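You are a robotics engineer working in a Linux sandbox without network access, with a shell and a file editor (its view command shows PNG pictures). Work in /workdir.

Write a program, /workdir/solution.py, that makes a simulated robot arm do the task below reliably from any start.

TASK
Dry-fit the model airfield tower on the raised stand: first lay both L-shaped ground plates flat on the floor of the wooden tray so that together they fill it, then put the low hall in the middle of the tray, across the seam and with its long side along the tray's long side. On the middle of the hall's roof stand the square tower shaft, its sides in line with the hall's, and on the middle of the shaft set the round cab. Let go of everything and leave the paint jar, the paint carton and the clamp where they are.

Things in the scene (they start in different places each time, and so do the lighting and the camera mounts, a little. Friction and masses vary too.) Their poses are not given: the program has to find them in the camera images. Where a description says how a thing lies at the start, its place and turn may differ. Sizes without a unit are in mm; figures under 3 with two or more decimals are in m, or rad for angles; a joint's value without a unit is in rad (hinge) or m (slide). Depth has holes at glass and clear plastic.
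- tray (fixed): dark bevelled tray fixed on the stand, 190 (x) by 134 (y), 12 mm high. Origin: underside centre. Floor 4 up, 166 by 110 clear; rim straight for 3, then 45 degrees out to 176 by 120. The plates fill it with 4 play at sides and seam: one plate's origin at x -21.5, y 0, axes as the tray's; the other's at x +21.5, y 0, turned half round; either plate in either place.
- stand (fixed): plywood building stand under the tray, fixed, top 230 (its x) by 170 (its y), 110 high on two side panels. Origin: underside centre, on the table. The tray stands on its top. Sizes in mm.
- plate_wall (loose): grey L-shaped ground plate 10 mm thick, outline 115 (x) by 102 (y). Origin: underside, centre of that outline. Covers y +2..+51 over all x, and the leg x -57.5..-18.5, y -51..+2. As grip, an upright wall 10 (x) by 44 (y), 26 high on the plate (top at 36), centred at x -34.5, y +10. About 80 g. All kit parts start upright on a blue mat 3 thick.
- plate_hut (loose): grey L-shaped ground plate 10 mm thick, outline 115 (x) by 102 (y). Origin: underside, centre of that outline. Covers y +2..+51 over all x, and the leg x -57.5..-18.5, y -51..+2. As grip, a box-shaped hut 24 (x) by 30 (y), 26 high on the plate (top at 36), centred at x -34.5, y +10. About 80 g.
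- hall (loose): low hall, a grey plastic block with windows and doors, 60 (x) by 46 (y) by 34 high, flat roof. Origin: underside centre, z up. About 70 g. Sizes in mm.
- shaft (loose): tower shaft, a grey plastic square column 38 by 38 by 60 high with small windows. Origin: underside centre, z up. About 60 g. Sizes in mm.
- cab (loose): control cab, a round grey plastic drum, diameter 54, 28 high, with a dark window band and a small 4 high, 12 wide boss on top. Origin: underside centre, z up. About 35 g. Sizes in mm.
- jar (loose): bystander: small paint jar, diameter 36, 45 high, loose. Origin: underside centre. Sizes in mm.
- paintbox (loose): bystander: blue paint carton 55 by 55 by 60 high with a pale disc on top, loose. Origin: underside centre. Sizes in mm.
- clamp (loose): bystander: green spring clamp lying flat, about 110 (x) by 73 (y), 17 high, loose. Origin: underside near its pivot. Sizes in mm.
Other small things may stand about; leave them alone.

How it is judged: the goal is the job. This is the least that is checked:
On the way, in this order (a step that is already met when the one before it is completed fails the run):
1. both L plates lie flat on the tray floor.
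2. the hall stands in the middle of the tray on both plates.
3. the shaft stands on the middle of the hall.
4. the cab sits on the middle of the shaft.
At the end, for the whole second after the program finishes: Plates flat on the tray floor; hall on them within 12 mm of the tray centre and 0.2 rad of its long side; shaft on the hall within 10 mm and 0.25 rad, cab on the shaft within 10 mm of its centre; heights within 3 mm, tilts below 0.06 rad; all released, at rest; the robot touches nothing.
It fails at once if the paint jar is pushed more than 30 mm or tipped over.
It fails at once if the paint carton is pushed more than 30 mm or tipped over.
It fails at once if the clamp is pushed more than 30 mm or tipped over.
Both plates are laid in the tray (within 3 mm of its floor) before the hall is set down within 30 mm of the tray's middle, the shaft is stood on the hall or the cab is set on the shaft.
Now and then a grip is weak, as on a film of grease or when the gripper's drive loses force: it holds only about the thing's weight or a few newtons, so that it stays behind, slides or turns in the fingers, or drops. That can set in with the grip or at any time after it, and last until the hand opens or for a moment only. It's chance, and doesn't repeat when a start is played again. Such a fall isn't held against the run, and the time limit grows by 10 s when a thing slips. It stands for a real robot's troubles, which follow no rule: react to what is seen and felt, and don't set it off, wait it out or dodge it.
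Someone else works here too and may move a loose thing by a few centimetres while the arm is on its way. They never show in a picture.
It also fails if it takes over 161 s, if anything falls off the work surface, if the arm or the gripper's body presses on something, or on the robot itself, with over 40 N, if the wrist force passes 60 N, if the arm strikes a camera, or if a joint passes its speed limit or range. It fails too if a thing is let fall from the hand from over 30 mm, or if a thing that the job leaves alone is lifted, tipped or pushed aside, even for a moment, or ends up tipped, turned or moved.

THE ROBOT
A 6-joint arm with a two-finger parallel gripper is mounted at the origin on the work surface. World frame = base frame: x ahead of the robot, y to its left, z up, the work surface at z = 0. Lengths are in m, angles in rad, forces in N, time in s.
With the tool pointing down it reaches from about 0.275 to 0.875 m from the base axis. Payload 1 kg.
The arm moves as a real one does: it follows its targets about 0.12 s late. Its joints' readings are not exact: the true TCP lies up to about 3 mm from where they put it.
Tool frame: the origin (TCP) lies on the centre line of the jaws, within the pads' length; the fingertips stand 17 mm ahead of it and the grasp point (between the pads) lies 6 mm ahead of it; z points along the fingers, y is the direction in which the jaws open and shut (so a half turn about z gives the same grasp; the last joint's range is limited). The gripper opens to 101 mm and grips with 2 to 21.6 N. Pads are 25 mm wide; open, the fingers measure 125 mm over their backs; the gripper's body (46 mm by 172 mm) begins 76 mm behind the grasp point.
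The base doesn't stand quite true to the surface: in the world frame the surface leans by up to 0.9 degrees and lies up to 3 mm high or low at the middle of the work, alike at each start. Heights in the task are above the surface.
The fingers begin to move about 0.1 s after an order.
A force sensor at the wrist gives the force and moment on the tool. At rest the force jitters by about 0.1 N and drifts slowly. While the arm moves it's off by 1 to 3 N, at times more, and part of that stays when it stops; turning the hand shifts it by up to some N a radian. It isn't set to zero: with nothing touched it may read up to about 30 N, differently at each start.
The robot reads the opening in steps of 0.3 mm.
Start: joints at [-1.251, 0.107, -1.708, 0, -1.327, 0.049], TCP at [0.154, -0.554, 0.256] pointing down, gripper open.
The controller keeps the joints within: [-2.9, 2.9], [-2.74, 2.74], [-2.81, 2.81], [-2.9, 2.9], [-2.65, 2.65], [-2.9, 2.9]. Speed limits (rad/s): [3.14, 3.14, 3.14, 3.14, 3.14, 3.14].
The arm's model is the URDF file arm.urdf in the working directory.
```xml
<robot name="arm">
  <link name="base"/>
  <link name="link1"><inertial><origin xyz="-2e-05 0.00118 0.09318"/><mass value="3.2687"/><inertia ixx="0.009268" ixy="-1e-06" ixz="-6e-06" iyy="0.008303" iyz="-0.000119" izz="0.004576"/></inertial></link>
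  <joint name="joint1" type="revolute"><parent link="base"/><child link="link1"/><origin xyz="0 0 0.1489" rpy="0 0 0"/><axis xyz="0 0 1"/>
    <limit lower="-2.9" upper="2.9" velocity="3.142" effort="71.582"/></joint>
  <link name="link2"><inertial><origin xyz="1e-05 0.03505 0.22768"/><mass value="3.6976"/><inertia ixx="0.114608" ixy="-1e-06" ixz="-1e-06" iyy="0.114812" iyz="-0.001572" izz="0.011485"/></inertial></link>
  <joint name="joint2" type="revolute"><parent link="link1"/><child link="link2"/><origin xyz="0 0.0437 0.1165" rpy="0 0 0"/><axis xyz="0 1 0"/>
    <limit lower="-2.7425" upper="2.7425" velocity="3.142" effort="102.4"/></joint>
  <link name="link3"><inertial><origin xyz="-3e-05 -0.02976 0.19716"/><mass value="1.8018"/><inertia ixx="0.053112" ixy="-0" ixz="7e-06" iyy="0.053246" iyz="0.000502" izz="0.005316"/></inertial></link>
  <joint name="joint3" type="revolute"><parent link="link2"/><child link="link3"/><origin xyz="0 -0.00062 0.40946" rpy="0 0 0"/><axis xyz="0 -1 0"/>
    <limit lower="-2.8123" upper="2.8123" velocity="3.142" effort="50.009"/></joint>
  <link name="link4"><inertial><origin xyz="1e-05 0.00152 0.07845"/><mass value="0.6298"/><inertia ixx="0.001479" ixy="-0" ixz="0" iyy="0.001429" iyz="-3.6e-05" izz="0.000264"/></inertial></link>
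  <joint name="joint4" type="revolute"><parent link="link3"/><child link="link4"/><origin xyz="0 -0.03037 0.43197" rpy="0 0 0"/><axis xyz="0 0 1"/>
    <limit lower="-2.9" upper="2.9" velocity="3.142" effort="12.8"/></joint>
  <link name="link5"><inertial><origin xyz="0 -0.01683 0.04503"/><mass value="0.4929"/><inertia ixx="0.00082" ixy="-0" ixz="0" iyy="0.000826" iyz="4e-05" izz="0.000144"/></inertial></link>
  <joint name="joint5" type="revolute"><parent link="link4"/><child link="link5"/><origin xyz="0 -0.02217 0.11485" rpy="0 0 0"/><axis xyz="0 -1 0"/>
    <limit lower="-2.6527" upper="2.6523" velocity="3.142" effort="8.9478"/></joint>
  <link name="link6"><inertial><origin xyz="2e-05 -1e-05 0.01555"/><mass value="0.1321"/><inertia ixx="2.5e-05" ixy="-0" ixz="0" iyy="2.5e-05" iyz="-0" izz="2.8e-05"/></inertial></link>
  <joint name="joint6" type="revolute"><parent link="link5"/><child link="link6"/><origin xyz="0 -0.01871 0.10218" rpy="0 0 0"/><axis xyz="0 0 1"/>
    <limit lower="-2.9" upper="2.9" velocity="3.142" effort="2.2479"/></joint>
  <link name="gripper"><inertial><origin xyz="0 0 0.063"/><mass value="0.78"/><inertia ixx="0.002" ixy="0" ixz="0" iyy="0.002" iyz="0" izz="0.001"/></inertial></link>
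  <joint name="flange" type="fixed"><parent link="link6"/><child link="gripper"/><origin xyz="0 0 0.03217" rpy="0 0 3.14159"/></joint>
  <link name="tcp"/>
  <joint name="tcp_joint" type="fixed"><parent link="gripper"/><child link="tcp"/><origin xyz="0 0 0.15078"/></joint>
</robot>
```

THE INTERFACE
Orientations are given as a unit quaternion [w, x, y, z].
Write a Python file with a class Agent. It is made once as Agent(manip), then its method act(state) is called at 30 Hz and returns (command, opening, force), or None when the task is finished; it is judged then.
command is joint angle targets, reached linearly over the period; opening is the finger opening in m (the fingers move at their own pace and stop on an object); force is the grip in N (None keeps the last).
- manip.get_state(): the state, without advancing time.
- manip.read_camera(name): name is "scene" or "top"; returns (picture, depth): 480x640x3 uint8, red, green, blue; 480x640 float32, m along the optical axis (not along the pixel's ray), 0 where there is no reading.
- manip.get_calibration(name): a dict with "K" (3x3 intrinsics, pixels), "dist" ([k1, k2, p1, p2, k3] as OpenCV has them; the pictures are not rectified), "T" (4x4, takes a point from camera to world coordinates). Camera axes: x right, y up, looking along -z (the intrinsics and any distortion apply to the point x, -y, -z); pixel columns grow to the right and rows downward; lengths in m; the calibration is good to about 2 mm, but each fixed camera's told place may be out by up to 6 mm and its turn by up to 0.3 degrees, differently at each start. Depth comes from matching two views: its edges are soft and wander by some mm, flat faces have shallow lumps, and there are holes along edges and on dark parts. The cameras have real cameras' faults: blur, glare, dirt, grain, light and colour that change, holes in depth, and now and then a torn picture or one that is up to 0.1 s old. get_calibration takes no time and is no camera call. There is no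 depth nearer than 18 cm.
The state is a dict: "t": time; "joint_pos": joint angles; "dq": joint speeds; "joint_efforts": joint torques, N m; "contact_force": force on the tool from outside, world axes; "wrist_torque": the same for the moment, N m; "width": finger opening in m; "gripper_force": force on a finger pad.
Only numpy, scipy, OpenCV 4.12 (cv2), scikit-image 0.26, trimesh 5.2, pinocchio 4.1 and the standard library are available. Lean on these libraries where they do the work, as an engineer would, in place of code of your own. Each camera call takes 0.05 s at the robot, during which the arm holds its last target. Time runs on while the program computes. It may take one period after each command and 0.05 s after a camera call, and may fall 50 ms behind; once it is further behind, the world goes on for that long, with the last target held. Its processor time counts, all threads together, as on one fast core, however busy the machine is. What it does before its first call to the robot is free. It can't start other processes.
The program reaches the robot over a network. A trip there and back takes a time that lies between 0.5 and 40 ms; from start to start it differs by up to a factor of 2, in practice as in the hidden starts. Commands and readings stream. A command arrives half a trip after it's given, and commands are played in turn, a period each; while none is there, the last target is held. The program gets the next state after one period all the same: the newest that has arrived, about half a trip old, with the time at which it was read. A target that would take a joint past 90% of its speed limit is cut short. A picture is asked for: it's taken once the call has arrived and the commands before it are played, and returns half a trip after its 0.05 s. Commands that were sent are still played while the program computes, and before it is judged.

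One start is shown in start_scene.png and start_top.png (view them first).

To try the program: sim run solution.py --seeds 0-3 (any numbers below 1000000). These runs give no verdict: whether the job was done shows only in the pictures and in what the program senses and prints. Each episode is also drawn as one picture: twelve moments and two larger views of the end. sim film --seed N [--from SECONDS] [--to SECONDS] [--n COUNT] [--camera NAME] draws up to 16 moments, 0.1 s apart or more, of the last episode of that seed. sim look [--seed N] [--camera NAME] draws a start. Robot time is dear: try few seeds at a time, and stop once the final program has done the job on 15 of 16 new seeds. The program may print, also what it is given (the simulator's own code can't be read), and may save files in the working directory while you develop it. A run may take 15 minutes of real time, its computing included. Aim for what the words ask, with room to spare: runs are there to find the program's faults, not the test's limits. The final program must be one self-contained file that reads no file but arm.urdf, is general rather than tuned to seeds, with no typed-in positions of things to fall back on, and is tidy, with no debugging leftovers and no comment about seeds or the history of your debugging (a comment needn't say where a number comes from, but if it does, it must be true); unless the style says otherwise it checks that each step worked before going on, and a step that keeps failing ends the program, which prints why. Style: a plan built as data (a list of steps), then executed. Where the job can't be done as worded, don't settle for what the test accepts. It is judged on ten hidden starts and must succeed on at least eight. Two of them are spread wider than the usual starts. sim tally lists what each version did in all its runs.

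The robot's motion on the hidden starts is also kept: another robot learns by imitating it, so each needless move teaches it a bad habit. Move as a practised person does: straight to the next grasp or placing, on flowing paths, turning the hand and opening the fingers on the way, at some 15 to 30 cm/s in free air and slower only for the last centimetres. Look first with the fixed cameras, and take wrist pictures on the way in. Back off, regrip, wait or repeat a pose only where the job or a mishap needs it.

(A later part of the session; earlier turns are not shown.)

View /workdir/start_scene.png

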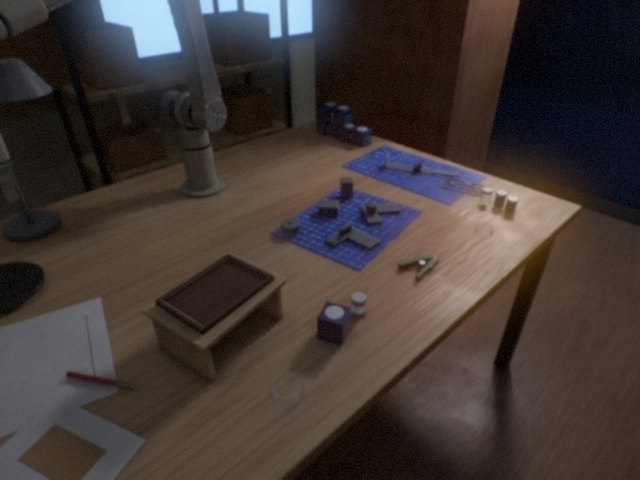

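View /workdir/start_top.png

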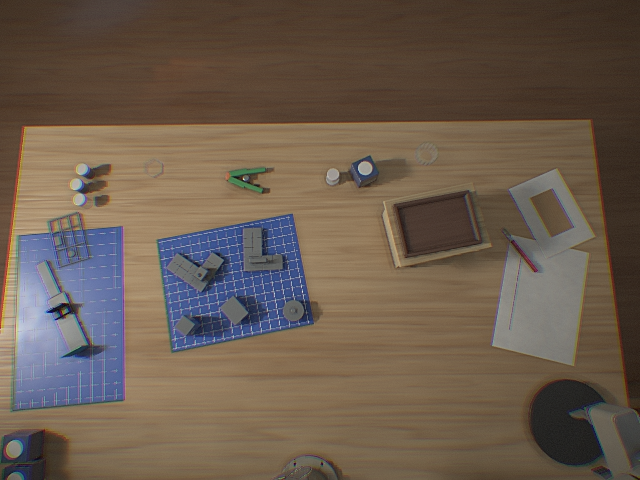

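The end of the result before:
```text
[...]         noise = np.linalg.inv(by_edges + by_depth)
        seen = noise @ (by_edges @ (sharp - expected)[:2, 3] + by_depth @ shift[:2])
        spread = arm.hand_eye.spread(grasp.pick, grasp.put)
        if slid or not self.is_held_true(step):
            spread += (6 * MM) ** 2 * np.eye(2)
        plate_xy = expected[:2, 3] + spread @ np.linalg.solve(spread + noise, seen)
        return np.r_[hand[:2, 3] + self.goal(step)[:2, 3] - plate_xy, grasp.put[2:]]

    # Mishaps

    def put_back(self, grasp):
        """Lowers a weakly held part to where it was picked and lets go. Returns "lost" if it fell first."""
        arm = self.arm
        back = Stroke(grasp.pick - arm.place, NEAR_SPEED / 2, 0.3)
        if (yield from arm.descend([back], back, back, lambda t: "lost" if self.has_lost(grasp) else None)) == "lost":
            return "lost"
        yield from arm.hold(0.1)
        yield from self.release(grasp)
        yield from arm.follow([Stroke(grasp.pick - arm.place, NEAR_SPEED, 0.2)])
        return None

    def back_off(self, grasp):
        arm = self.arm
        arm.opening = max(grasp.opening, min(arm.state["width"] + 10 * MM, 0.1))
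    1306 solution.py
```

```bash
cd /workdir && sed -n 1,700p solution.py
```

```bash
cd /workdir && sim tally; ls
```

```text
"""Dry-fits the model airfield tower: two ground plates, then the hall, the shaft and the cab.

The two fixed cameras find the things by matching their known shapes. The job is a list of
steps, each of which sets one part on another. While the hand hovers over the next part, one
look checks both that this part has not been moved and that the step before has worked.
"""
from collections import Counter, deque, namedtuple
from dataclasses import dataclass
from itertools import chain, permutations

import cv2
import numpy as np
import pinocchio as pin
from scipy.ndimage import gaussian_filter1d
from scipy.spatial.distance import cdist

cv2.setNumThreads(1)
MM = 1e-3
DT = 1 / 30


class Failure(Exception):
    """The job can't go on; the message says why."""


# ---------------------------------------------------------------- geometry

def pose(x=0.0, y=0.0, z=0.0, yaw=0.0, pitch=0.0, roll=0.0):
    T = np.eye(4)
    T[:3, :3] = pin.rpy.rpyToMatrix(float(roll), float(pitch), float(yaw))
    T[:3, 3] = x, y, z
    return T


def apply(T, points):
    return np.asarray(points) @ T[:3, :3].T + T[:3, 3]


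def nudged(T, change, pivot):
    """T shifted by change[:3] and turned about the pivot by the rotation vector change[3:]."""
    D = np.eye(4)
    D[:3, :3] = pin.exp3(np.array(change[3:], float))
    D[:3, 3] = change[:3] + pivot - D[:3, :3] @ pivot
    return D @ T


def yaw_of(T):
    return np.arctan2(T[1, 0], T[0, 0])


def tilt_of(T):
    return np.arccos(np.clip(T[2, 2], -1, 1))


def wrap(angle, period=2 * np.pi):
    return (angle + period / 2) % period - period / 2


# All poses are kept in the frame of the work surface. Its height and lean against the robot's
# base are the mean of both cameras' plane fits over many starts.
BASE_FROM_SURFACE = pose(z=0.0024, pitch=0.0060, roll=-0.0033)
SURFACE_FROM_BASE = np.linalg.inv(BASE_FROM_SURFACE)


class Prism:
    """An upright solid over a counter-clockwise outline, given in mm."""

    def __init__(self, outline, bottom, top):
        self.outline = np.array(outline, float) * MM
        self.bottom, self.top = bottom * MM, top * MM
        side = np.roll(self.outline, -1, 0) - self.outline
        out = np.c_[side[:, 1], -side[:, 0]] / np.linalg.norm(side, axis=1)[:, None]
        self.normals = np.r_[np.c_[out, np.zeros(len(out))], [[0, 0, 1], [0, 0, -1]]]
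        self.offsets = np.r_[(out * self.outline).sum(1), self.top, -self.bottom]
        self.corners = np.array([[*p, z] for z in (self.bottom, self.top) for p in self.outline])

    def hit(self, T, eye, rays):
        """Where each ray (3 x N) enters the solid, which must be convex; inf for a miss."""
        normals = self.normals @ T[:3, :3].T
        gap = self.offsets - normals @ (eye - T[:3, 3])
        nearness = (normals / gap[:, None]).astype(np.float32) @ rays
        enter, leave = nearness[gap < 0].min(0), nearness[gap > 0].max(0)
        return np.where(enter > np.maximum(leave, 0), 1 / np.maximum(enter, 1e-6), np.inf)


def box(x0, x1, y0, y1, z0, z1):
    return Prism([(x0, y0), (x1, y0), (x1, y1), (x0, y1)], z0, z1)


def drum(diameter, z0, z1, sides=16):
    angles = np.arange(sides) * 2 * np.pi / sides
    return Prism(diameter / 2 * np.c_[np.cos(angles), np.sin(angles)], z0, z1)


def corners_of(solids):
    return np.vstack([solid.corners for solid in solids])


def cast(bodies, eye, rays):
    """The nearest hit of each ray on a list of (solids, pose)."""
    t = np.full(rays.shape[1], np.inf, np.float32)
    for solids, T in bodies:
        for solid in solids:
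            t = np.minimum(t, solid.hit(T, eye, rays))
    return t


def disc(radius):
    return cv2.getStructuringElement(cv2.MORPH_ELLIPSE, (2 * radius + 1,) * 2)


# ---------------------------------------------------------------- the things

@dataclass(frozen=True)
class Grip:
    hand: np.ndarray        # the hand's pose on the part
    width: float
    penalty: float          # in radians of wrist turn that it is worth to avoid it


@dataclass(frozen=True)
class Thing:
    solids: list
    outline: Prism
    period: float           # the turn about z after which it looks the same
    grips: tuple = ()
    tumbles: tuple = ()     # turns that lay it on a side


def grips_on(body, height, penalties):
    """The grips across opposite sides of a solid; `penalties` says which widths (mm) may be used.

    The usual one is from above. A shallow or a slanting one reaches a part that lies close to
    the stand, and the most slanting one also stands up a part that has tipped.
    """
    centre = body.outline.mean(0)
    middle = max((body.bottom + body.top) / 2, min(height * MM, body.bottom + 16 * MM))
    grips = []
    for normal, offset in zip(body.normals[:-2], body.offsets):
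        width, yaw = 2 * (offset - normal[:2] @ centre), np.arctan2(-normal[0], normal[1])
        penalty = penalties.get(round(width / MM))
        if penalty is not None:
            grips.append(Grip(pose(*centre, height * MM, yaw), width, penalty))
            grips += [Grip(pose(*centre, middle, yaw, lean) @ pose(z=8 * MM), width, penalty + 20)
                      for lean in np.array([-2, -1, 1, 2]) * np.pi / 8]
            grips += [Grip(pose(*centre, body.top + 4 * MM, yaw) @ pose(x=x * MM), width, penalty + 25 + abs(x))
                      for x in (0, -8, 8)]
    return tuple(grips)


def plate(handle, penalties):
    solids = [box(-57.5, 57.5, 2, 51, 0, 10), box(-57.5, -18.5, -51, 2, 0, 10), handle]
    outline = Prism([(-57.5, -51), (-18.5, -51), (-18.5, 2), (57.5, 2), (57.5, 51), (-57.5, 51)], 0, 10)
    return Thing(solids, outline, 2 * np.pi, grips_on(handle, 25.5, penalties))


def block(solids, period, height, penalties, tumbles):
    return Thing(solids, solids[0], period, grips_on(solids[0], height, penalties), tumbles)


ON_END, ON_SIDE = pose(pitch=np.pi / 2), pose(roll=np.pi / 2)
PARTS = {
    "plate_wall": plate(box(-39.5, -29.5, -12, 32, 10, 36), {10: 0, 44: 15}),
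    "plate_hut": plate(box(-46.5, -22.5, -5, 25, 10, 36), {24: 0, 30: 8}),
    "hall": block([box(-30, 30, -23, 23, 0, 34)], np.pi, 19, {46: 0, 60: 6}, (ON_SIDE, ON_END)),
    "shaft": block([box(-19, 19, -19, 19, 0, 60)], np.pi / 2, 35, {38: 0}, (ON_SIDE,)),
    "cab": block([drum(54.6, 0, 28), box(-5, 5, -5, 5, 28, 32)], np.pi / 8, 17, {54: 0},
                 (ON_SIDE @ pose(yaw=np.pi / 16),)),
}
PLATES = ("plate_wall", "plate_hut")
THINGS = PARTS | {
    "stand": Thing([box(-115, 115, -85, 85, 100, 110), box(-105, -95, -75, 75, 0, 100), box(95, 105, -75, 75, 0, 100)],
                   box(-115, 115, -85, 85, 100, 110), np.pi),
    "tray": Thing([box(-95, 95, -67, 67, 0, 4), box(-95, -85, -67, 67, 0, 12), box(85, 95, -67, 67, 0, 12),
                   box(-95, 95, -67, -57, 0, 12), box(-95, 95, 57, 67, 0, 12)],
                  box(-95, 95, -67, 67, 0, 12), np.pi),
}
MAT, STAND_TOP, TRAY_FLOOR = 3 * MM, 110 * MM, 4 * MM

# The hand's frame: origin at the grasp point, z from the fingertips to the wrist, jaws along y.
HAND_TO_TCP = pose(z=6 * MM, roll=np.pi)
TIP = 11 * MM


def fingers(opening):
    half = opening / 2 / MM
    return [box(-12.5, 12.5, half, half + 13, -11, 76), box(-12.5, 12.5, -half - 13, -half, -11, 76)]


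HAND_BODY = [box(-23, 23, -86, 86, 76, 140), drum(80, 140, 290, 8)]


# ---------------------------------------------------------------- seeing

CELL = 3 * MM
WORK_AREA = np.array([(0.12, -0.66), (0.93, 0.66)])
CEILING = 0.275             # nothing but the robot is higher
DEPTH_BLUR = 1.4            # pixels
FAIR_SCORE, GOOD_SCORE, SURE_SCORE = 0.62, 0.78, 0.9
SHIFT, SHIFT_AND_HEIGHT, FREE = (0, 1, 5), (0, 1, 2, 5), (0, 1, 2, 3, 4, 5)


class Camera:
    def __init__(self, calibration):
        self.K, self.dist = calibration["K"], calibration["dist"]
        self.grid = cv2.initInverseRectificationMap(self.K, self.dist, None, np.eye(3), (640, 480), cv2.CV_32FC2)[0]
        self.grid = np.dstack([self.grid, np.ones((480, 640), np.float32)])
        self.mount(SURFACE_FROM_BASE @ calibration["T"] @ np.diag([1.0, -1, -1, 1]))

    def mount(self, T):
        self.T, self.eye = T, T[:3, 3]
        self.rays = cv2.transform(self.grid, T[:3, :3])

    def level(self, depth):
        """Corrects the told tilt and height so that the table is seen at z = 0."""
        points = (self.eye + self.rays[::4, ::4] * depth[::4, ::4, None]).reshape(-1, 3)
        x, y, z = points.T
        points = points[(x > 0.15) & (x < 0.88) & (abs(y) < 0.55) & (abs(z) < 0.03)]
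        A = np.c_[points[:, :2] - self.eye[:2], np.ones(len(points))]
        keep = np.ones(len(points), bool)
        for limit in (10, 5, 3, 2.5, 2.5, 2.5):
            plane = np.linalg.lstsq(A[keep], points[keep, 2], rcond=None)[0]
            keep = abs(A @ plane - points[:, 2]) < limit * MM
        self.mount(nudged(self.T, [0, 0, -plane[2], -plane[1], plane[0], 0], self.eye))

    def project(self, points):
        local = (np.asarray(points, float) - self.eye) @ self.T[:3, :3]
        return cv2.projectPoints(local, np.zeros(3), np.zeros(3), self.K, self.dist)[0][:, 0]

    def window(self, points, margin):
        uv = self.project(points)
        u0, v0 = np.clip(uv.min(0) - margin, 0, (636, 476)).astype(int)
        u1, v1 = np.clip(uv.max(0) + margin + 1, (u0 + 4, v0 + 4), (640, 480)).astype(int)
        return np.s_[v0:v1, u0:u1]


class View:
    """The mean of a camera's pictures of a still scene, with the robot masked out."""

    def __init__(self, camera, frames, robot):
        self.camera = camera
        self.colour = sum(picture.astype(np.float32) for picture, _ in frames) / len(frames)
        count = sum((depth > 0).astype(np.float32) for _, depth in frames)
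        self.depth = sum(depth for _, depth in frames) / np.maximum(count, 1)
        high = np.float32(camera.eye[2]) + camera.rays[..., 2] * self.depth > CEILING
        hidden = (high & (count > 0)).astype(np.uint8)
        for solids, T in robot:
            for solid in solids:
                uv = np.clip(camera.project(apply(T, solid.corners)), -2000, 2000).round().astype(np.int32)
                cv2.fillConvexPoly(hidden, cv2.convexHull(uv), 1)
        self.hidden = cv2.dilate(hidden, disc(1)) > 0
        hidden |= cv2.dilate(hidden, disc(4)) & (count == 0)
        self.valid = (count > 0) & (cv2.dilate(hidden, disc(2)) == 0)

    def points(self, window):
        return self.camera.eye.astype(np.float32) + self.camera.rays[window] * self.depth[window][..., None]


def cells_of(xy):
    return np.round((np.asarray(xy) - WORK_AREA[0]) / CELL).astype(int)


def centres_of(cells):
    return WORK_AREA[0] + CELL * np.asarray(cells)


GRID = tuple(cells_of(WORK_AREA[1]) + 1)


def height_at(heights, xy):
    return heights[tuple(np.clip(cells_of(xy), 0, np.array(GRID) - 1).T)]


def seen_heights(views):
    """The heights that the views show on a grid over the work area; NaN where they show none."""
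    z = np.full(GRID, -1, np.float32)
    for view in views:
        points = view.points(np.s_[:, :])[view.valid]
        cells = cells_of(points[:, :2])
        good = (cells >= 0).all(1) & (cells < GRID).all(1) & (points[:, 2] > -0.02)
        np.maximum.at(z, tuple(cells[good].T), points[good, 2])
    z = np.where(z > -1, z, cv2.morphologyEx(z, cv2.MORPH_CLOSE, np.ones((3, 3))))
    return np.where(z > -1, z, np.nan)


def model_heights(bodies):
    """The heights of a list of (solids, pose) on the same grid, each solid at its highest."""
    z = np.zeros(GRID, np.float32)
    blocks = [apply(T, solid.corners) for solids, T in bodies for solid in solids]
    for corners in sorted(blocks, key=lambda c: c[:, 2].max()):
        hull = cv2.convexHull(cells_of(corners[:, :2])[:, ::-1].astype(np.int32))
        cv2.fillConvexPoly(z, hull, float(corners[:, 2].max()))
    return z


class Template:
    """Spots on and around a resting thing with their heights, at all turns about its highest face."""

    def __init__(self, solids, period, rest=np.eye(4), spots=40):
        rest = pose(z=-apply(rest, corners_of(solids))[:, 2].min()) @ rest
        x, y = np.mgrid[-90:91, -90:91] * MM
        far = 20.0
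        rays = np.float32([x.ravel(), y.ravel(), np.full(x.size, -far)])
        height = np.clip(far * (1 - cast([(solids, rest)], np.array([0, 0, far]), rays)), 0, None).reshape(x.shape)
        xy = np.dstack([x, y])
        self.top = height.max()
        anchor = xy[height > self.top - MM].mean(0)

        def spread(mask):
            pool = np.argwhere(mask)
            picked, distance = [], np.full(len(pool), np.inf)
            for _ in range(spots):
                picked.append(pool[distance.argmax()])
                distance = np.minimum(distance, np.linalg.norm(pool - picked[-1], axis=1))
            return picked

        on = (height > 0) & (cv2.morphologyEx(height, cv2.MORPH_GRADIENT, disc(4)) < 8 * MM)
        around = (cv2.dilate(height, disc(7)) == 0) & (cv2.dilate(height, disc(9)) > 0)
        index = tuple(np.array(spread(on) + spread(around)).T)
        self.heights = height[index].astype(np.float32)
        self.tolerance = np.float32(np.where(self.heights > 0, 6 * MM, max(6 * MM, np.median(height[on]) / 2)))
        offsets = np.c_[xy[index] - anchor, np.zeros(2 * spots)]
        count = max(1, round(period * np.linalg.norm(offsets, axis=1).max() / (8 * MM)))
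        turns = [pose(yaw=yaw) for yaw in np.linspace(0, period, count, endpoint=False)]
        self.poses = [turn @ pose(*-anchor) @ rest for turn in turns]
        self.cells = np.round([apply(turn, offsets)[:, :2] / CELL for turn in turns]).astype(int)

    def search(self, heights, lowest, highest, count):
        """The best (score, pose) pairs on a height grid, for an underside between two heights."""
        floor = cv2.medianBlur(np.nan_to_num(heights), 3) - np.float32(self.top)
        cells = np.argwhere((floor > lowest) & (floor < highest))
        cells = cells[cells.sum(1) % 2 == 0]
        if not len(cells):
            return []
        floor = floor[tuple(cells.T)]
        reach = abs(self.cells).max()
        padded = np.pad(heights, reach, constant_values=np.nan)
        stride = (padded.shape[1], 1)
        rise = padded.ravel()[((cells + reach) @ stride)[:, None, None] + self.cells @ stride] - floor[:, None, None]
        on = self.heights > 0
        sunk = np.nan_to_num(np.clip(rise[..., on] - self.heights[on], -12 * MM, 12 * MM)).mean(2)
        rise -= sunk[..., None]
        error = np.where(on, abs(rise - self.heights), rise)
        score = np.nan_to_num(np.clip(1.3 - error / self.tolerance, 0, 1), nan=0.5).mean(2)
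        turn, score = score.argmax(1), score.max(1)
        found = []
        while len(found) < count and score.max() > 0.5:
            i = score.argmax()
            found.append((score[i], pose(*centres_of(cells[i]), floor[i] + sunk[i, turn[i]]) @ self.poses[turn[i]]))
            score[abs(cells - cells[i]).max(1) < 10] = 0
        return found


class DepthPatch:
    """The heights that one view shows around a thing, to be compared with those of its model."""
< truncated lines 356-417 >
...en(steps)), weighted @ r)
        T = nudged(T, 1.3 * move @ steps, pivot)
        r = residual(T)
        if abs(move).max() < 0.3:
            break
    shown, fitting, excess = np.sum([p.tally(T) for p in patches], axis=0)
    return Fit(T, (fitting - excess / 2) / max(shown, 1), shown, np.log1p((r / 2) ** 2).sum() / max(len(r), 1))


def outline_stretches(outline, T, eye):
    """Short stretches (N x 5 x 3) of an outline as seen from `eye`, with their normals and weights."""
    stretches, normals, weights = [], [], []
    for a, b, normal in zip(outline.outline, np.roll(outline.outline, -1, 0), outline.normals):
        length = np.linalg.norm(b - a)
        count = max(1, round(length / (12 * MM)))
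        end = min(2.5 * MM / length, 0.1)
        line = a + np.linspace(end, 1 - end, 5 * count)[:, None] * (b - a)
        normal = T[:3, :3] @ normal
        side_shows = normal @ (eye - apply(T, [*a, 0])) > 0
        for z, weight in [(outline.bottom, 0.7), (outline.top, 0.3)] if side_shows else [(outline.top, 1.0)]:
            stretches.append(apply(T, np.c_[line, np.full(len(line), z)]).reshape(count, 5, 3))
            normals += [normal] * count
            weights += [weight] * count
    return np.concatenate(stretches), np.array(normals), np.array(weights)


def fit_edges(view, name, T, shift, turn, scenery=(), dark=False):
    """Shifts and turns a pose, within limits, until its outline lies on the picture's edges.

    `dark` marks a thing that is darker than its ground. Returns the pose and the information
    matrix of its (x, y), counted in supporting stretches of outline.
    """
    camera = view.camera
    stretches, normals, weights = outline_stretches(THINGS[name].outline, T, camera.eye)
    probes = (stretches[:, [0, 4], None] + np.array([[-2], [2]]) * MM * normals[:, None, None]).reshape(-1, 3)
    u, v = np.clip(camera.project(probes).round().astype(int), 0, (639, 479)).T
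    covered = view.hidden[v, u] | (cast(scenery, camera.eye, np.float32(probes - camera.eye).T) < 0.998)
    free = ~covered.reshape(-1, 4).any(1)
    if free.sum() < 3:
        return T, np.zeros((2, 2))
    stretches, normals, weights = stretches[free], normals[free], weights[free]

    pivot = T[:3, 3]
    lever = np.linalg.norm(THINGS[name].outline.outline, axis=1).max()
    J = np.c_[normals[:, :2], np.cross(stretches.mean(1) - pivot, normals)[:, 2] / lever]
    span, step = np.array([shift, shift, turn * lever]), 0.25 * MM
    half = int((1.5 * shift + span[2]) / step) + 20
    start = camera.project(stretches.reshape(-1, 3))
    outward = camera.project((stretches + step * normals[:, None]).reshape(-1, 3)) - start
    spots = start[:, None] + np.arange(-half, half + 1)[:, None] * outward[:, None]
    profile = cv2.remap(view.colour, spots.astype(np.float32), None, cv2.INTER_CUBIC)
    profile = np.sqrt(np.clip(profile.reshape(len(J), 5, -1, 3).mean(1), 1, None))
    slope = gaussian_filter1d(profile, 1.2 * MM / step, axis=1, order=1) * MM / step
    strength = np.maximum(slope[..., 1], 0) if dark else np.sqrt(slope ** 2 @ [0.25, 0.5, 0.25])
    strength /= strength.max(1, keepdims=True) + 0.2

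    def support(moves):
        return strength[np.arange(len(J)), np.clip(np.round(moves @ J.T / step).astype(int) + half, 0, 2 * half)]

    best, pitch = np.zeros(3), max(1.0 * MM, shift / 12)
    for _ in range(3):
        axes = [np.arange(-round(s / pitch), round(s / pitch) + 1) * pitch for s in span]
        moves = best + np.stack(np.meshgrid(*axes), -1).reshape(-1, 3)
        best = moves[(support(moves) @ weights - 0.3 * ((moves / shift) ** 2).sum(1)).argmax()]
        span, pitch = np.minimum(span, 1.5 * pitch), pitch / 2.5
    backing = weights * np.clip(2 * support(best), 0, 1)
    return nudged(T, [best[0], best[1], 0, 0, 0, best[2] / lever], pivot), (J[:, :2].T * backing) @ J[:, :2]


class World:
    """Where the things are, in the top camera's frame, and the looks that keep this up to date."""

    def __init__(self):
        self.templates = {name: [Template(part.solids, part.period)]
                          + [Template(part.solids, np.pi, rest) for rest in part.tumbles]
                          for name, part in PARTS.items()}
        self.poses = {}
        self.surveyed = set()       # parts that still lie where the first, unhindered look saw them

    def bodies(self, *without):
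        return [(THINGS[name].solids, T) for name, T in self.poses.items() if name not in without]

    def terrain(self, *without):
        return np.maximum(self.clutter, model_heights(self.bodies(*without)))

    def survey(self, manip, robot):
        """Finds everything. Returns the likely offset of the top camera's frame from the robot's."""
        self.manip = manip
        self.cameras = {name: Camera(manip.get_calibration(name)) for name in ("top", "scene")}
        for _ in range(3):
            top, scene = self.look(robot, shots=(3, 1))
            for view in (top, scene):
                view.camera.level(view.depth)
            heights = seen_heights([top])
            self.poses = {}
            self.find_tray(top, heights)
            self.find_kit(top, heights)
            missing = THINGS.keys() - self.poses.keys()
            if not missing:
                break
        else:
            raise Failure(f"can't find: {', '.join(sorted(missing))}")
        self.surveyed = set(PARTS)
        known = cv2.dilate(model_heights(self.bodies()), disc(4)) > 0
        known |= (cv2.dilate(model_heights(robot), disc(15)) > 0) & (heights > 0.08)
        self.clutter = cv2.medianBlur(np.where(known, 0, np.nan_to_num(heights)), 3)
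        # The two cameras err independently, so the truth lies between them.
        return 0.4 * self.register(scene)

    def look(self, robot, shots=(1, 1)):
        frames = {name: [self.manip.read_camera(name) for _ in range(count)]
                  for name, count in zip(self.cameras, shots)}
        return [View(camera, frames[name], robot) for name, camera in self.cameras.items()]

    def find_tray(self, top, heights):
        raised = cv2.morphologyEx((heights > 0.09).astype(np.uint8), cv2.MORPH_CLOSE, disc(2))
        raised = cv2.morphologyEx(raised, cv2.MORPH_OPEN, disc(2))
        for contour in cv2.findContours(raised, cv2.RETR_EXTERNAL, cv2.CHAIN_APPROX_SIMPLE)[0]:
            (j, i), (a, b), angle = cv2.minAreaRect(contour)
            if abs(max(a, b) * CELL - 0.230) + abs(min(a, b) * CELL - 0.170) > 0.05:
                continue
            stand = pose(*centres_of((i, j)), 0, (np.pi / 2 if a > b else 0) - np.radians(angle))
            tray = fit_edges(top, "tray", stand @ pose(z=STAND_TOP), 26 * MM, 0.16, dark=True)[0]
            stand = fit_depth([top], "stand", stand, [(THINGS["tray"].solids, tray)], rounds=3).pose
            # Shadows beside the rim can pass for its edge, so depth decides which edges are meant.
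            tray = fit_depth([top], "tray", tray, [(THINGS["stand"].solids, stand)], rounds=8).pose
            sharp = fit_edges(top, "tray", tray, 2.5 * MM, 0.025, dark=True)[0]
            sharp[:2, 3] = 0.6 * sharp[:2, 3] + 0.4 * tray[:2, 3]
            self.poses.update(stand=stand, tray=sharp)

    def find_kit(self, top, heights):
        def candidates(name):
            found = self.templates[name][0].search(heights, -9 * MM, 10 * MM, 3)
            return [(score, pose(*T[:2, 3], MAT, yaw_of(T))) for score, T in found if score > found[0][0] - 0.2]

        def fit(name, T):
            return fit_depth([top], name, T, self.bodies())

        for name in ("hall", "shaft", "cab"):
            fits = [(score, fit(name, T)) for score, T in candidates(name)]
            _, best = max(fits, key=lambda pair: pair[0] + pair[1].score, default=(0, None))
            if best and best.score > FAIR_SCORE:
                self.poses[name] = best.pose
        fits = [[fit(name, T) for name in PLATES] for _, T in candidates("plate_hut")]
        pairs = [(a[0], b[1]) for a, b in permutations(fits, 2) if min(a[0].score, b[1].score) > FAIR_SCORE]
        if pairs:
            self.poses.update(zip(PLATES, (f.pose for f in min(pairs, key=lambda p: p[0].cost + p[1].cost))))
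        for name in PARTS.keys() & self.poses.keys():
            self.poses[name] = self.sharpen(top, name, self.poses[name])

    def sharpen(self, top, name, T):
        lever = np.linalg.norm(THINGS[name].outline.outline, axis=1).max()
        sharp, information = fit_edges(top, name, T, 3.5 * MM, 4.5 * MM / lever, self.bodies(name))
        return sharp if np.linalg.eigvalsh(information)[0] > 2.5 else T

    def register(self, scene):
        """Shifts and turns the scene camera until it sees the things where the top camera does."""
        total = np.zeros(2)
        for weights in ({name: 1 for name in PLATES}, {name: 1 for name in PARTS} | {"tray": 4}):
            fits = {name: fit_depth([scene], name, self.poses[name], self.bodies(name)) for name in weights}
            names = [name for name, fit in fits.items() if fit.visible and fit.score > FAIR_SCORE]
            if not names:
                continue
            seen = np.array([fits[name].pose[:2, 3] for name in names])
            error = np.array([self.poses[name][:2, 3] for name in names]) - seen
            weight = np.array([weights[name] for name in names])
            middle, shift = np.average(seen, 0, weight), np.average(error, 0, weight)
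            sideways = (seen - middle) @ [[0, 1], [-1, 0]]
            turn = weight @ (sideways * (error - shift)).sum(1) / (weight @ (sideways ** 2).sum(1) + 0.1)
            scene.camera.mount(nudged(scene.camera.T, [*shift, 0, 0, 0, turn], np.r_[middle, 0]))
            total += shift
        return total

    def update(self, views, name, disturbed):
        """Follows a part from its last pose, or searches for it. Returns whether its pose is known."""
        last, scenery = self.poses[name], self.bodies(name)
        if not disturbed:
            fit = fit_depth(views, name, last, scenery)
            centre = corners_of(PARTS[name].solids).mean(0)
            shift = np.linalg.norm(apply(fit.pose, centre) - apply(last, centre))
            turn = np.linalg.norm(pin.log3(fit.pose[:3, :3] @ last[:3, :3].T))
            if not fit.visible or (fit.score > FAIR_SCORE and shift < 11 * MM and turn < 0.25):
                return True
        self.surveyed.discard(name)
        fits = []
        for T in chain([last], self.search(views, name)):
            fit = self.fit_resting(views, name, T)
            if fit.good and self.is_supported(name, fit.pose):
                fits.append(fit)
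                if fit.score > SURE_SCORE:
                    break
        if not fits:
            return False
        T = max(fits, key=lambda fit: fit.score - 0.05 * tilt_of(fit.pose)).pose
        if tilt_of(T) < 0.01:
            T = self.sharpen(views[0], name, T)
        elif tilt_of(T) > 1.1 and name not in PLATES:
            T = self.head_first(name, T, last)
        self.poses[name] = T
        return True

    def search(self, views, name):
        """Likely poses of a part, upright ones first, among all that the other things don't explain."""
        terrain = self.terrain(name)
        heights = seen_heights(views)
        heights[heights < cv2.dilate(terrain, disc(1)) + 6 * MM] = 0
        for template in self.templates[name]:
            found = template.search(heights, np.maximum(terrain - 25 * MM, -12 * MM), terrain + 30 * MM, 3)
            yield from (T for score, T in found if score > found[0][0] - 0.1)

    def fit_resting(self, views, name, T):
        """Fits a part as lying flat on what is under it, unless a free pose fits clearly better."""
        scenery, corners = self.bodies(name), corners_of(PARTS[name].solids)
        up = T[:3, abs(T[2, :3]).argmax()]
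        level = nudged(T, np.r_[0, 0, 0, np.cross(up * np.sign(up[2]), (0, 0, 1))], apply(T, corners.mean(0)))
        ground = max(np.percentile(self.ground_under(name, level), 65), MAT)
        level[2, 3] += ground - apply(level, corners)[:, 2].min()
        flat = fit_depth(views, name, level, scenery, SHIFT, 10)
        if flat.score > SURE_SCORE and name not in PLATES:
            return flat
        free = fit_depth(views, name, flat.pose if flat.good else T, scenery, FREE, 10)
        apart = abs(apply(free.pose, corners) - apply(flat.pose, corners))[:, 2].max()
        return free if apart > 4 * MM and free.cost < 0.85 * flat.cost else flat

    def ground_under(self, name, T):
        footprint = model_heights([(PARTS[name].solids, T)]) > 0
        return self.terrain(name)[footprint] if footprint.any() else np.zeros(1)

    def is_supported(self, name, T):
        """Whether a part at a pose neither floats above the terrain nor is sunk into it."""
        ground = self.ground_under(name, T)
        lowest = apply(T, corners_of(PARTS[name].solids))[:, 2].min()
        return ground.min() - 7 * MM < lowest < ground.max() + 10 * MM

    @staticmethod
    def head_first(name, T, last):
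        """A tipped block's two ends look alike; its top is taken to point away from where it fell."""
        middle = pose(z=PARTS[name].outline.top / 2)
        if T[:2, 2] @ ((T @ middle)[:2, 3] - last[:2, 3]) > 0:
            return T
        vertical_axis = T[:3, abs(T[2, :2]).argmax()]
        return nudged(T, np.r_[0, 0, 0, np.pi * vertical_axis], (T @ middle)[:3, 3])


# ---------------------------------------------------------------- moving

# A hand place is the vector (x, y, z, yaw, pitch, roll) of the hand's frame.
TRAVEL_SPEED, RISE_SPEED, NEAR_SPEED, TOUCH_SPEED = 0.26, 0.18, 0.08, 0.016
TURN_RADIUS = 0.185         # a turn of the hand takes as long as a move along an arc of this radius
GRIP_FORCE = 21.0
JOINT_MARGIN = 0.05
TOUCH_FORCE, FIRM_FORCE, BUMP_FORCE = 3.5, 7.0, 15.0


class Stroke:
    """A displacement with smooth speed ramps. Strokes that overlap in time add up to a flowing path."""

    def __init__(self, delta, speed, ramp=0.35):
        self.delta, self.start = np.array(delta, float), 0.0
        span = max(np.linalg.norm(self.delta[:3]), TURN_RADIUS * abs(self.delta[3:]).max()) / speed
        self.ramp = max(min(ramp, np.sqrt(span * ramp)), DT)
        self.span = max(span, self.ramp)

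    @property
    def end(self):
        return self.start + self.span + self.ramp

    def following(self, other):
        """Makes this stroke speed up while the other one slows down."""
        self.start = max(other.end - (self.ramp + other.ramp) / 2, other.start)
        return self

    def at(self, t):
        def run_up(t):
            u = np.clip(t / self.ramp, 0, 1)
            return self.ramp * (u - np.sin(np.pi * u) / np.pi) / 2 + np.maximum(t - self.ramp, 0)

        t = np.asarray(t) - self.start
        return np.multiply.outer((run_up(t) - run_up(t - self.span)) / self.span, self.delta)


Arch = namedtuple("Arch", "lift rise across down")
```

```text
version 1, grab.py: 4 runs, on seeds 0-3; peak wrist force 0 N, highest fall 0 mm, largest shift of a thing to be left alone 0 mm
version 2, grab.py: 12 runs, on seeds 4-15; peak wrist force 0 N, highest fall 0 mm, largest shift of a thing to be left alone 0 mm
version 3, exp.py: 2 runs, on seeds 0,3; peak wrist force 8 N, highest fall 27 mm, largest shift of a thing to be left alone 0 mm
version 4, dev.py: 3 runs, on seeds 0-1,6; peak wrist force 5 N, highest fall 0 mm, largest shift of a thing to be left alone 0 mm
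version 5, dev.py: 4 runs, on seeds 16-19; peak wrist force 12 N, highest fall 0 mm, largest shift of a thing to be left alone 0 mm
version 6, dev.py: 3 runs, on seeds 20-22; peak wrist force 11 N, highest fall 130 mm, largest shift of a thing to be left alone 0 mm
version 7, dev.py: 6 runs, on seeds 23-28; peak wrist force 6 N, highest fall 0 mm, largest shift of a thing to be left alone 0 mm
version 8, dev.py: 3 runs, on seeds 20,22,29; peak wrist force 6 N, highest fall 96 mm, largest shift of a thing to be left alone 0 mm
version 9, dev.py: 1 runs, on seeds 20; peak wrist force 5 N, highest fall 131 mm, largest shift of a thing to be left alone 0 mm
The program as it stands hasn't run.
a.png
all.txt
arm.urdf
b.png
c.png
data
dev.py
dev_tail.py
ed.py
exp.py
go.sh
grab.py
ih.py
ih2.py
off.py
out.txt
p1.py
p2.py
p3.py
p4.py
pics
plot.py
reg.py
reg2.py
show.py
solution.py
start_scene.png
start_top.png
t1.py
t10.py
t11.py
t12.py
t13.py
t2.py
t3.py
t4.py
t5.py
t6.py
t7.py
t8.py
t9.py
tr.py
v1.py
v2.py
x1.py
```

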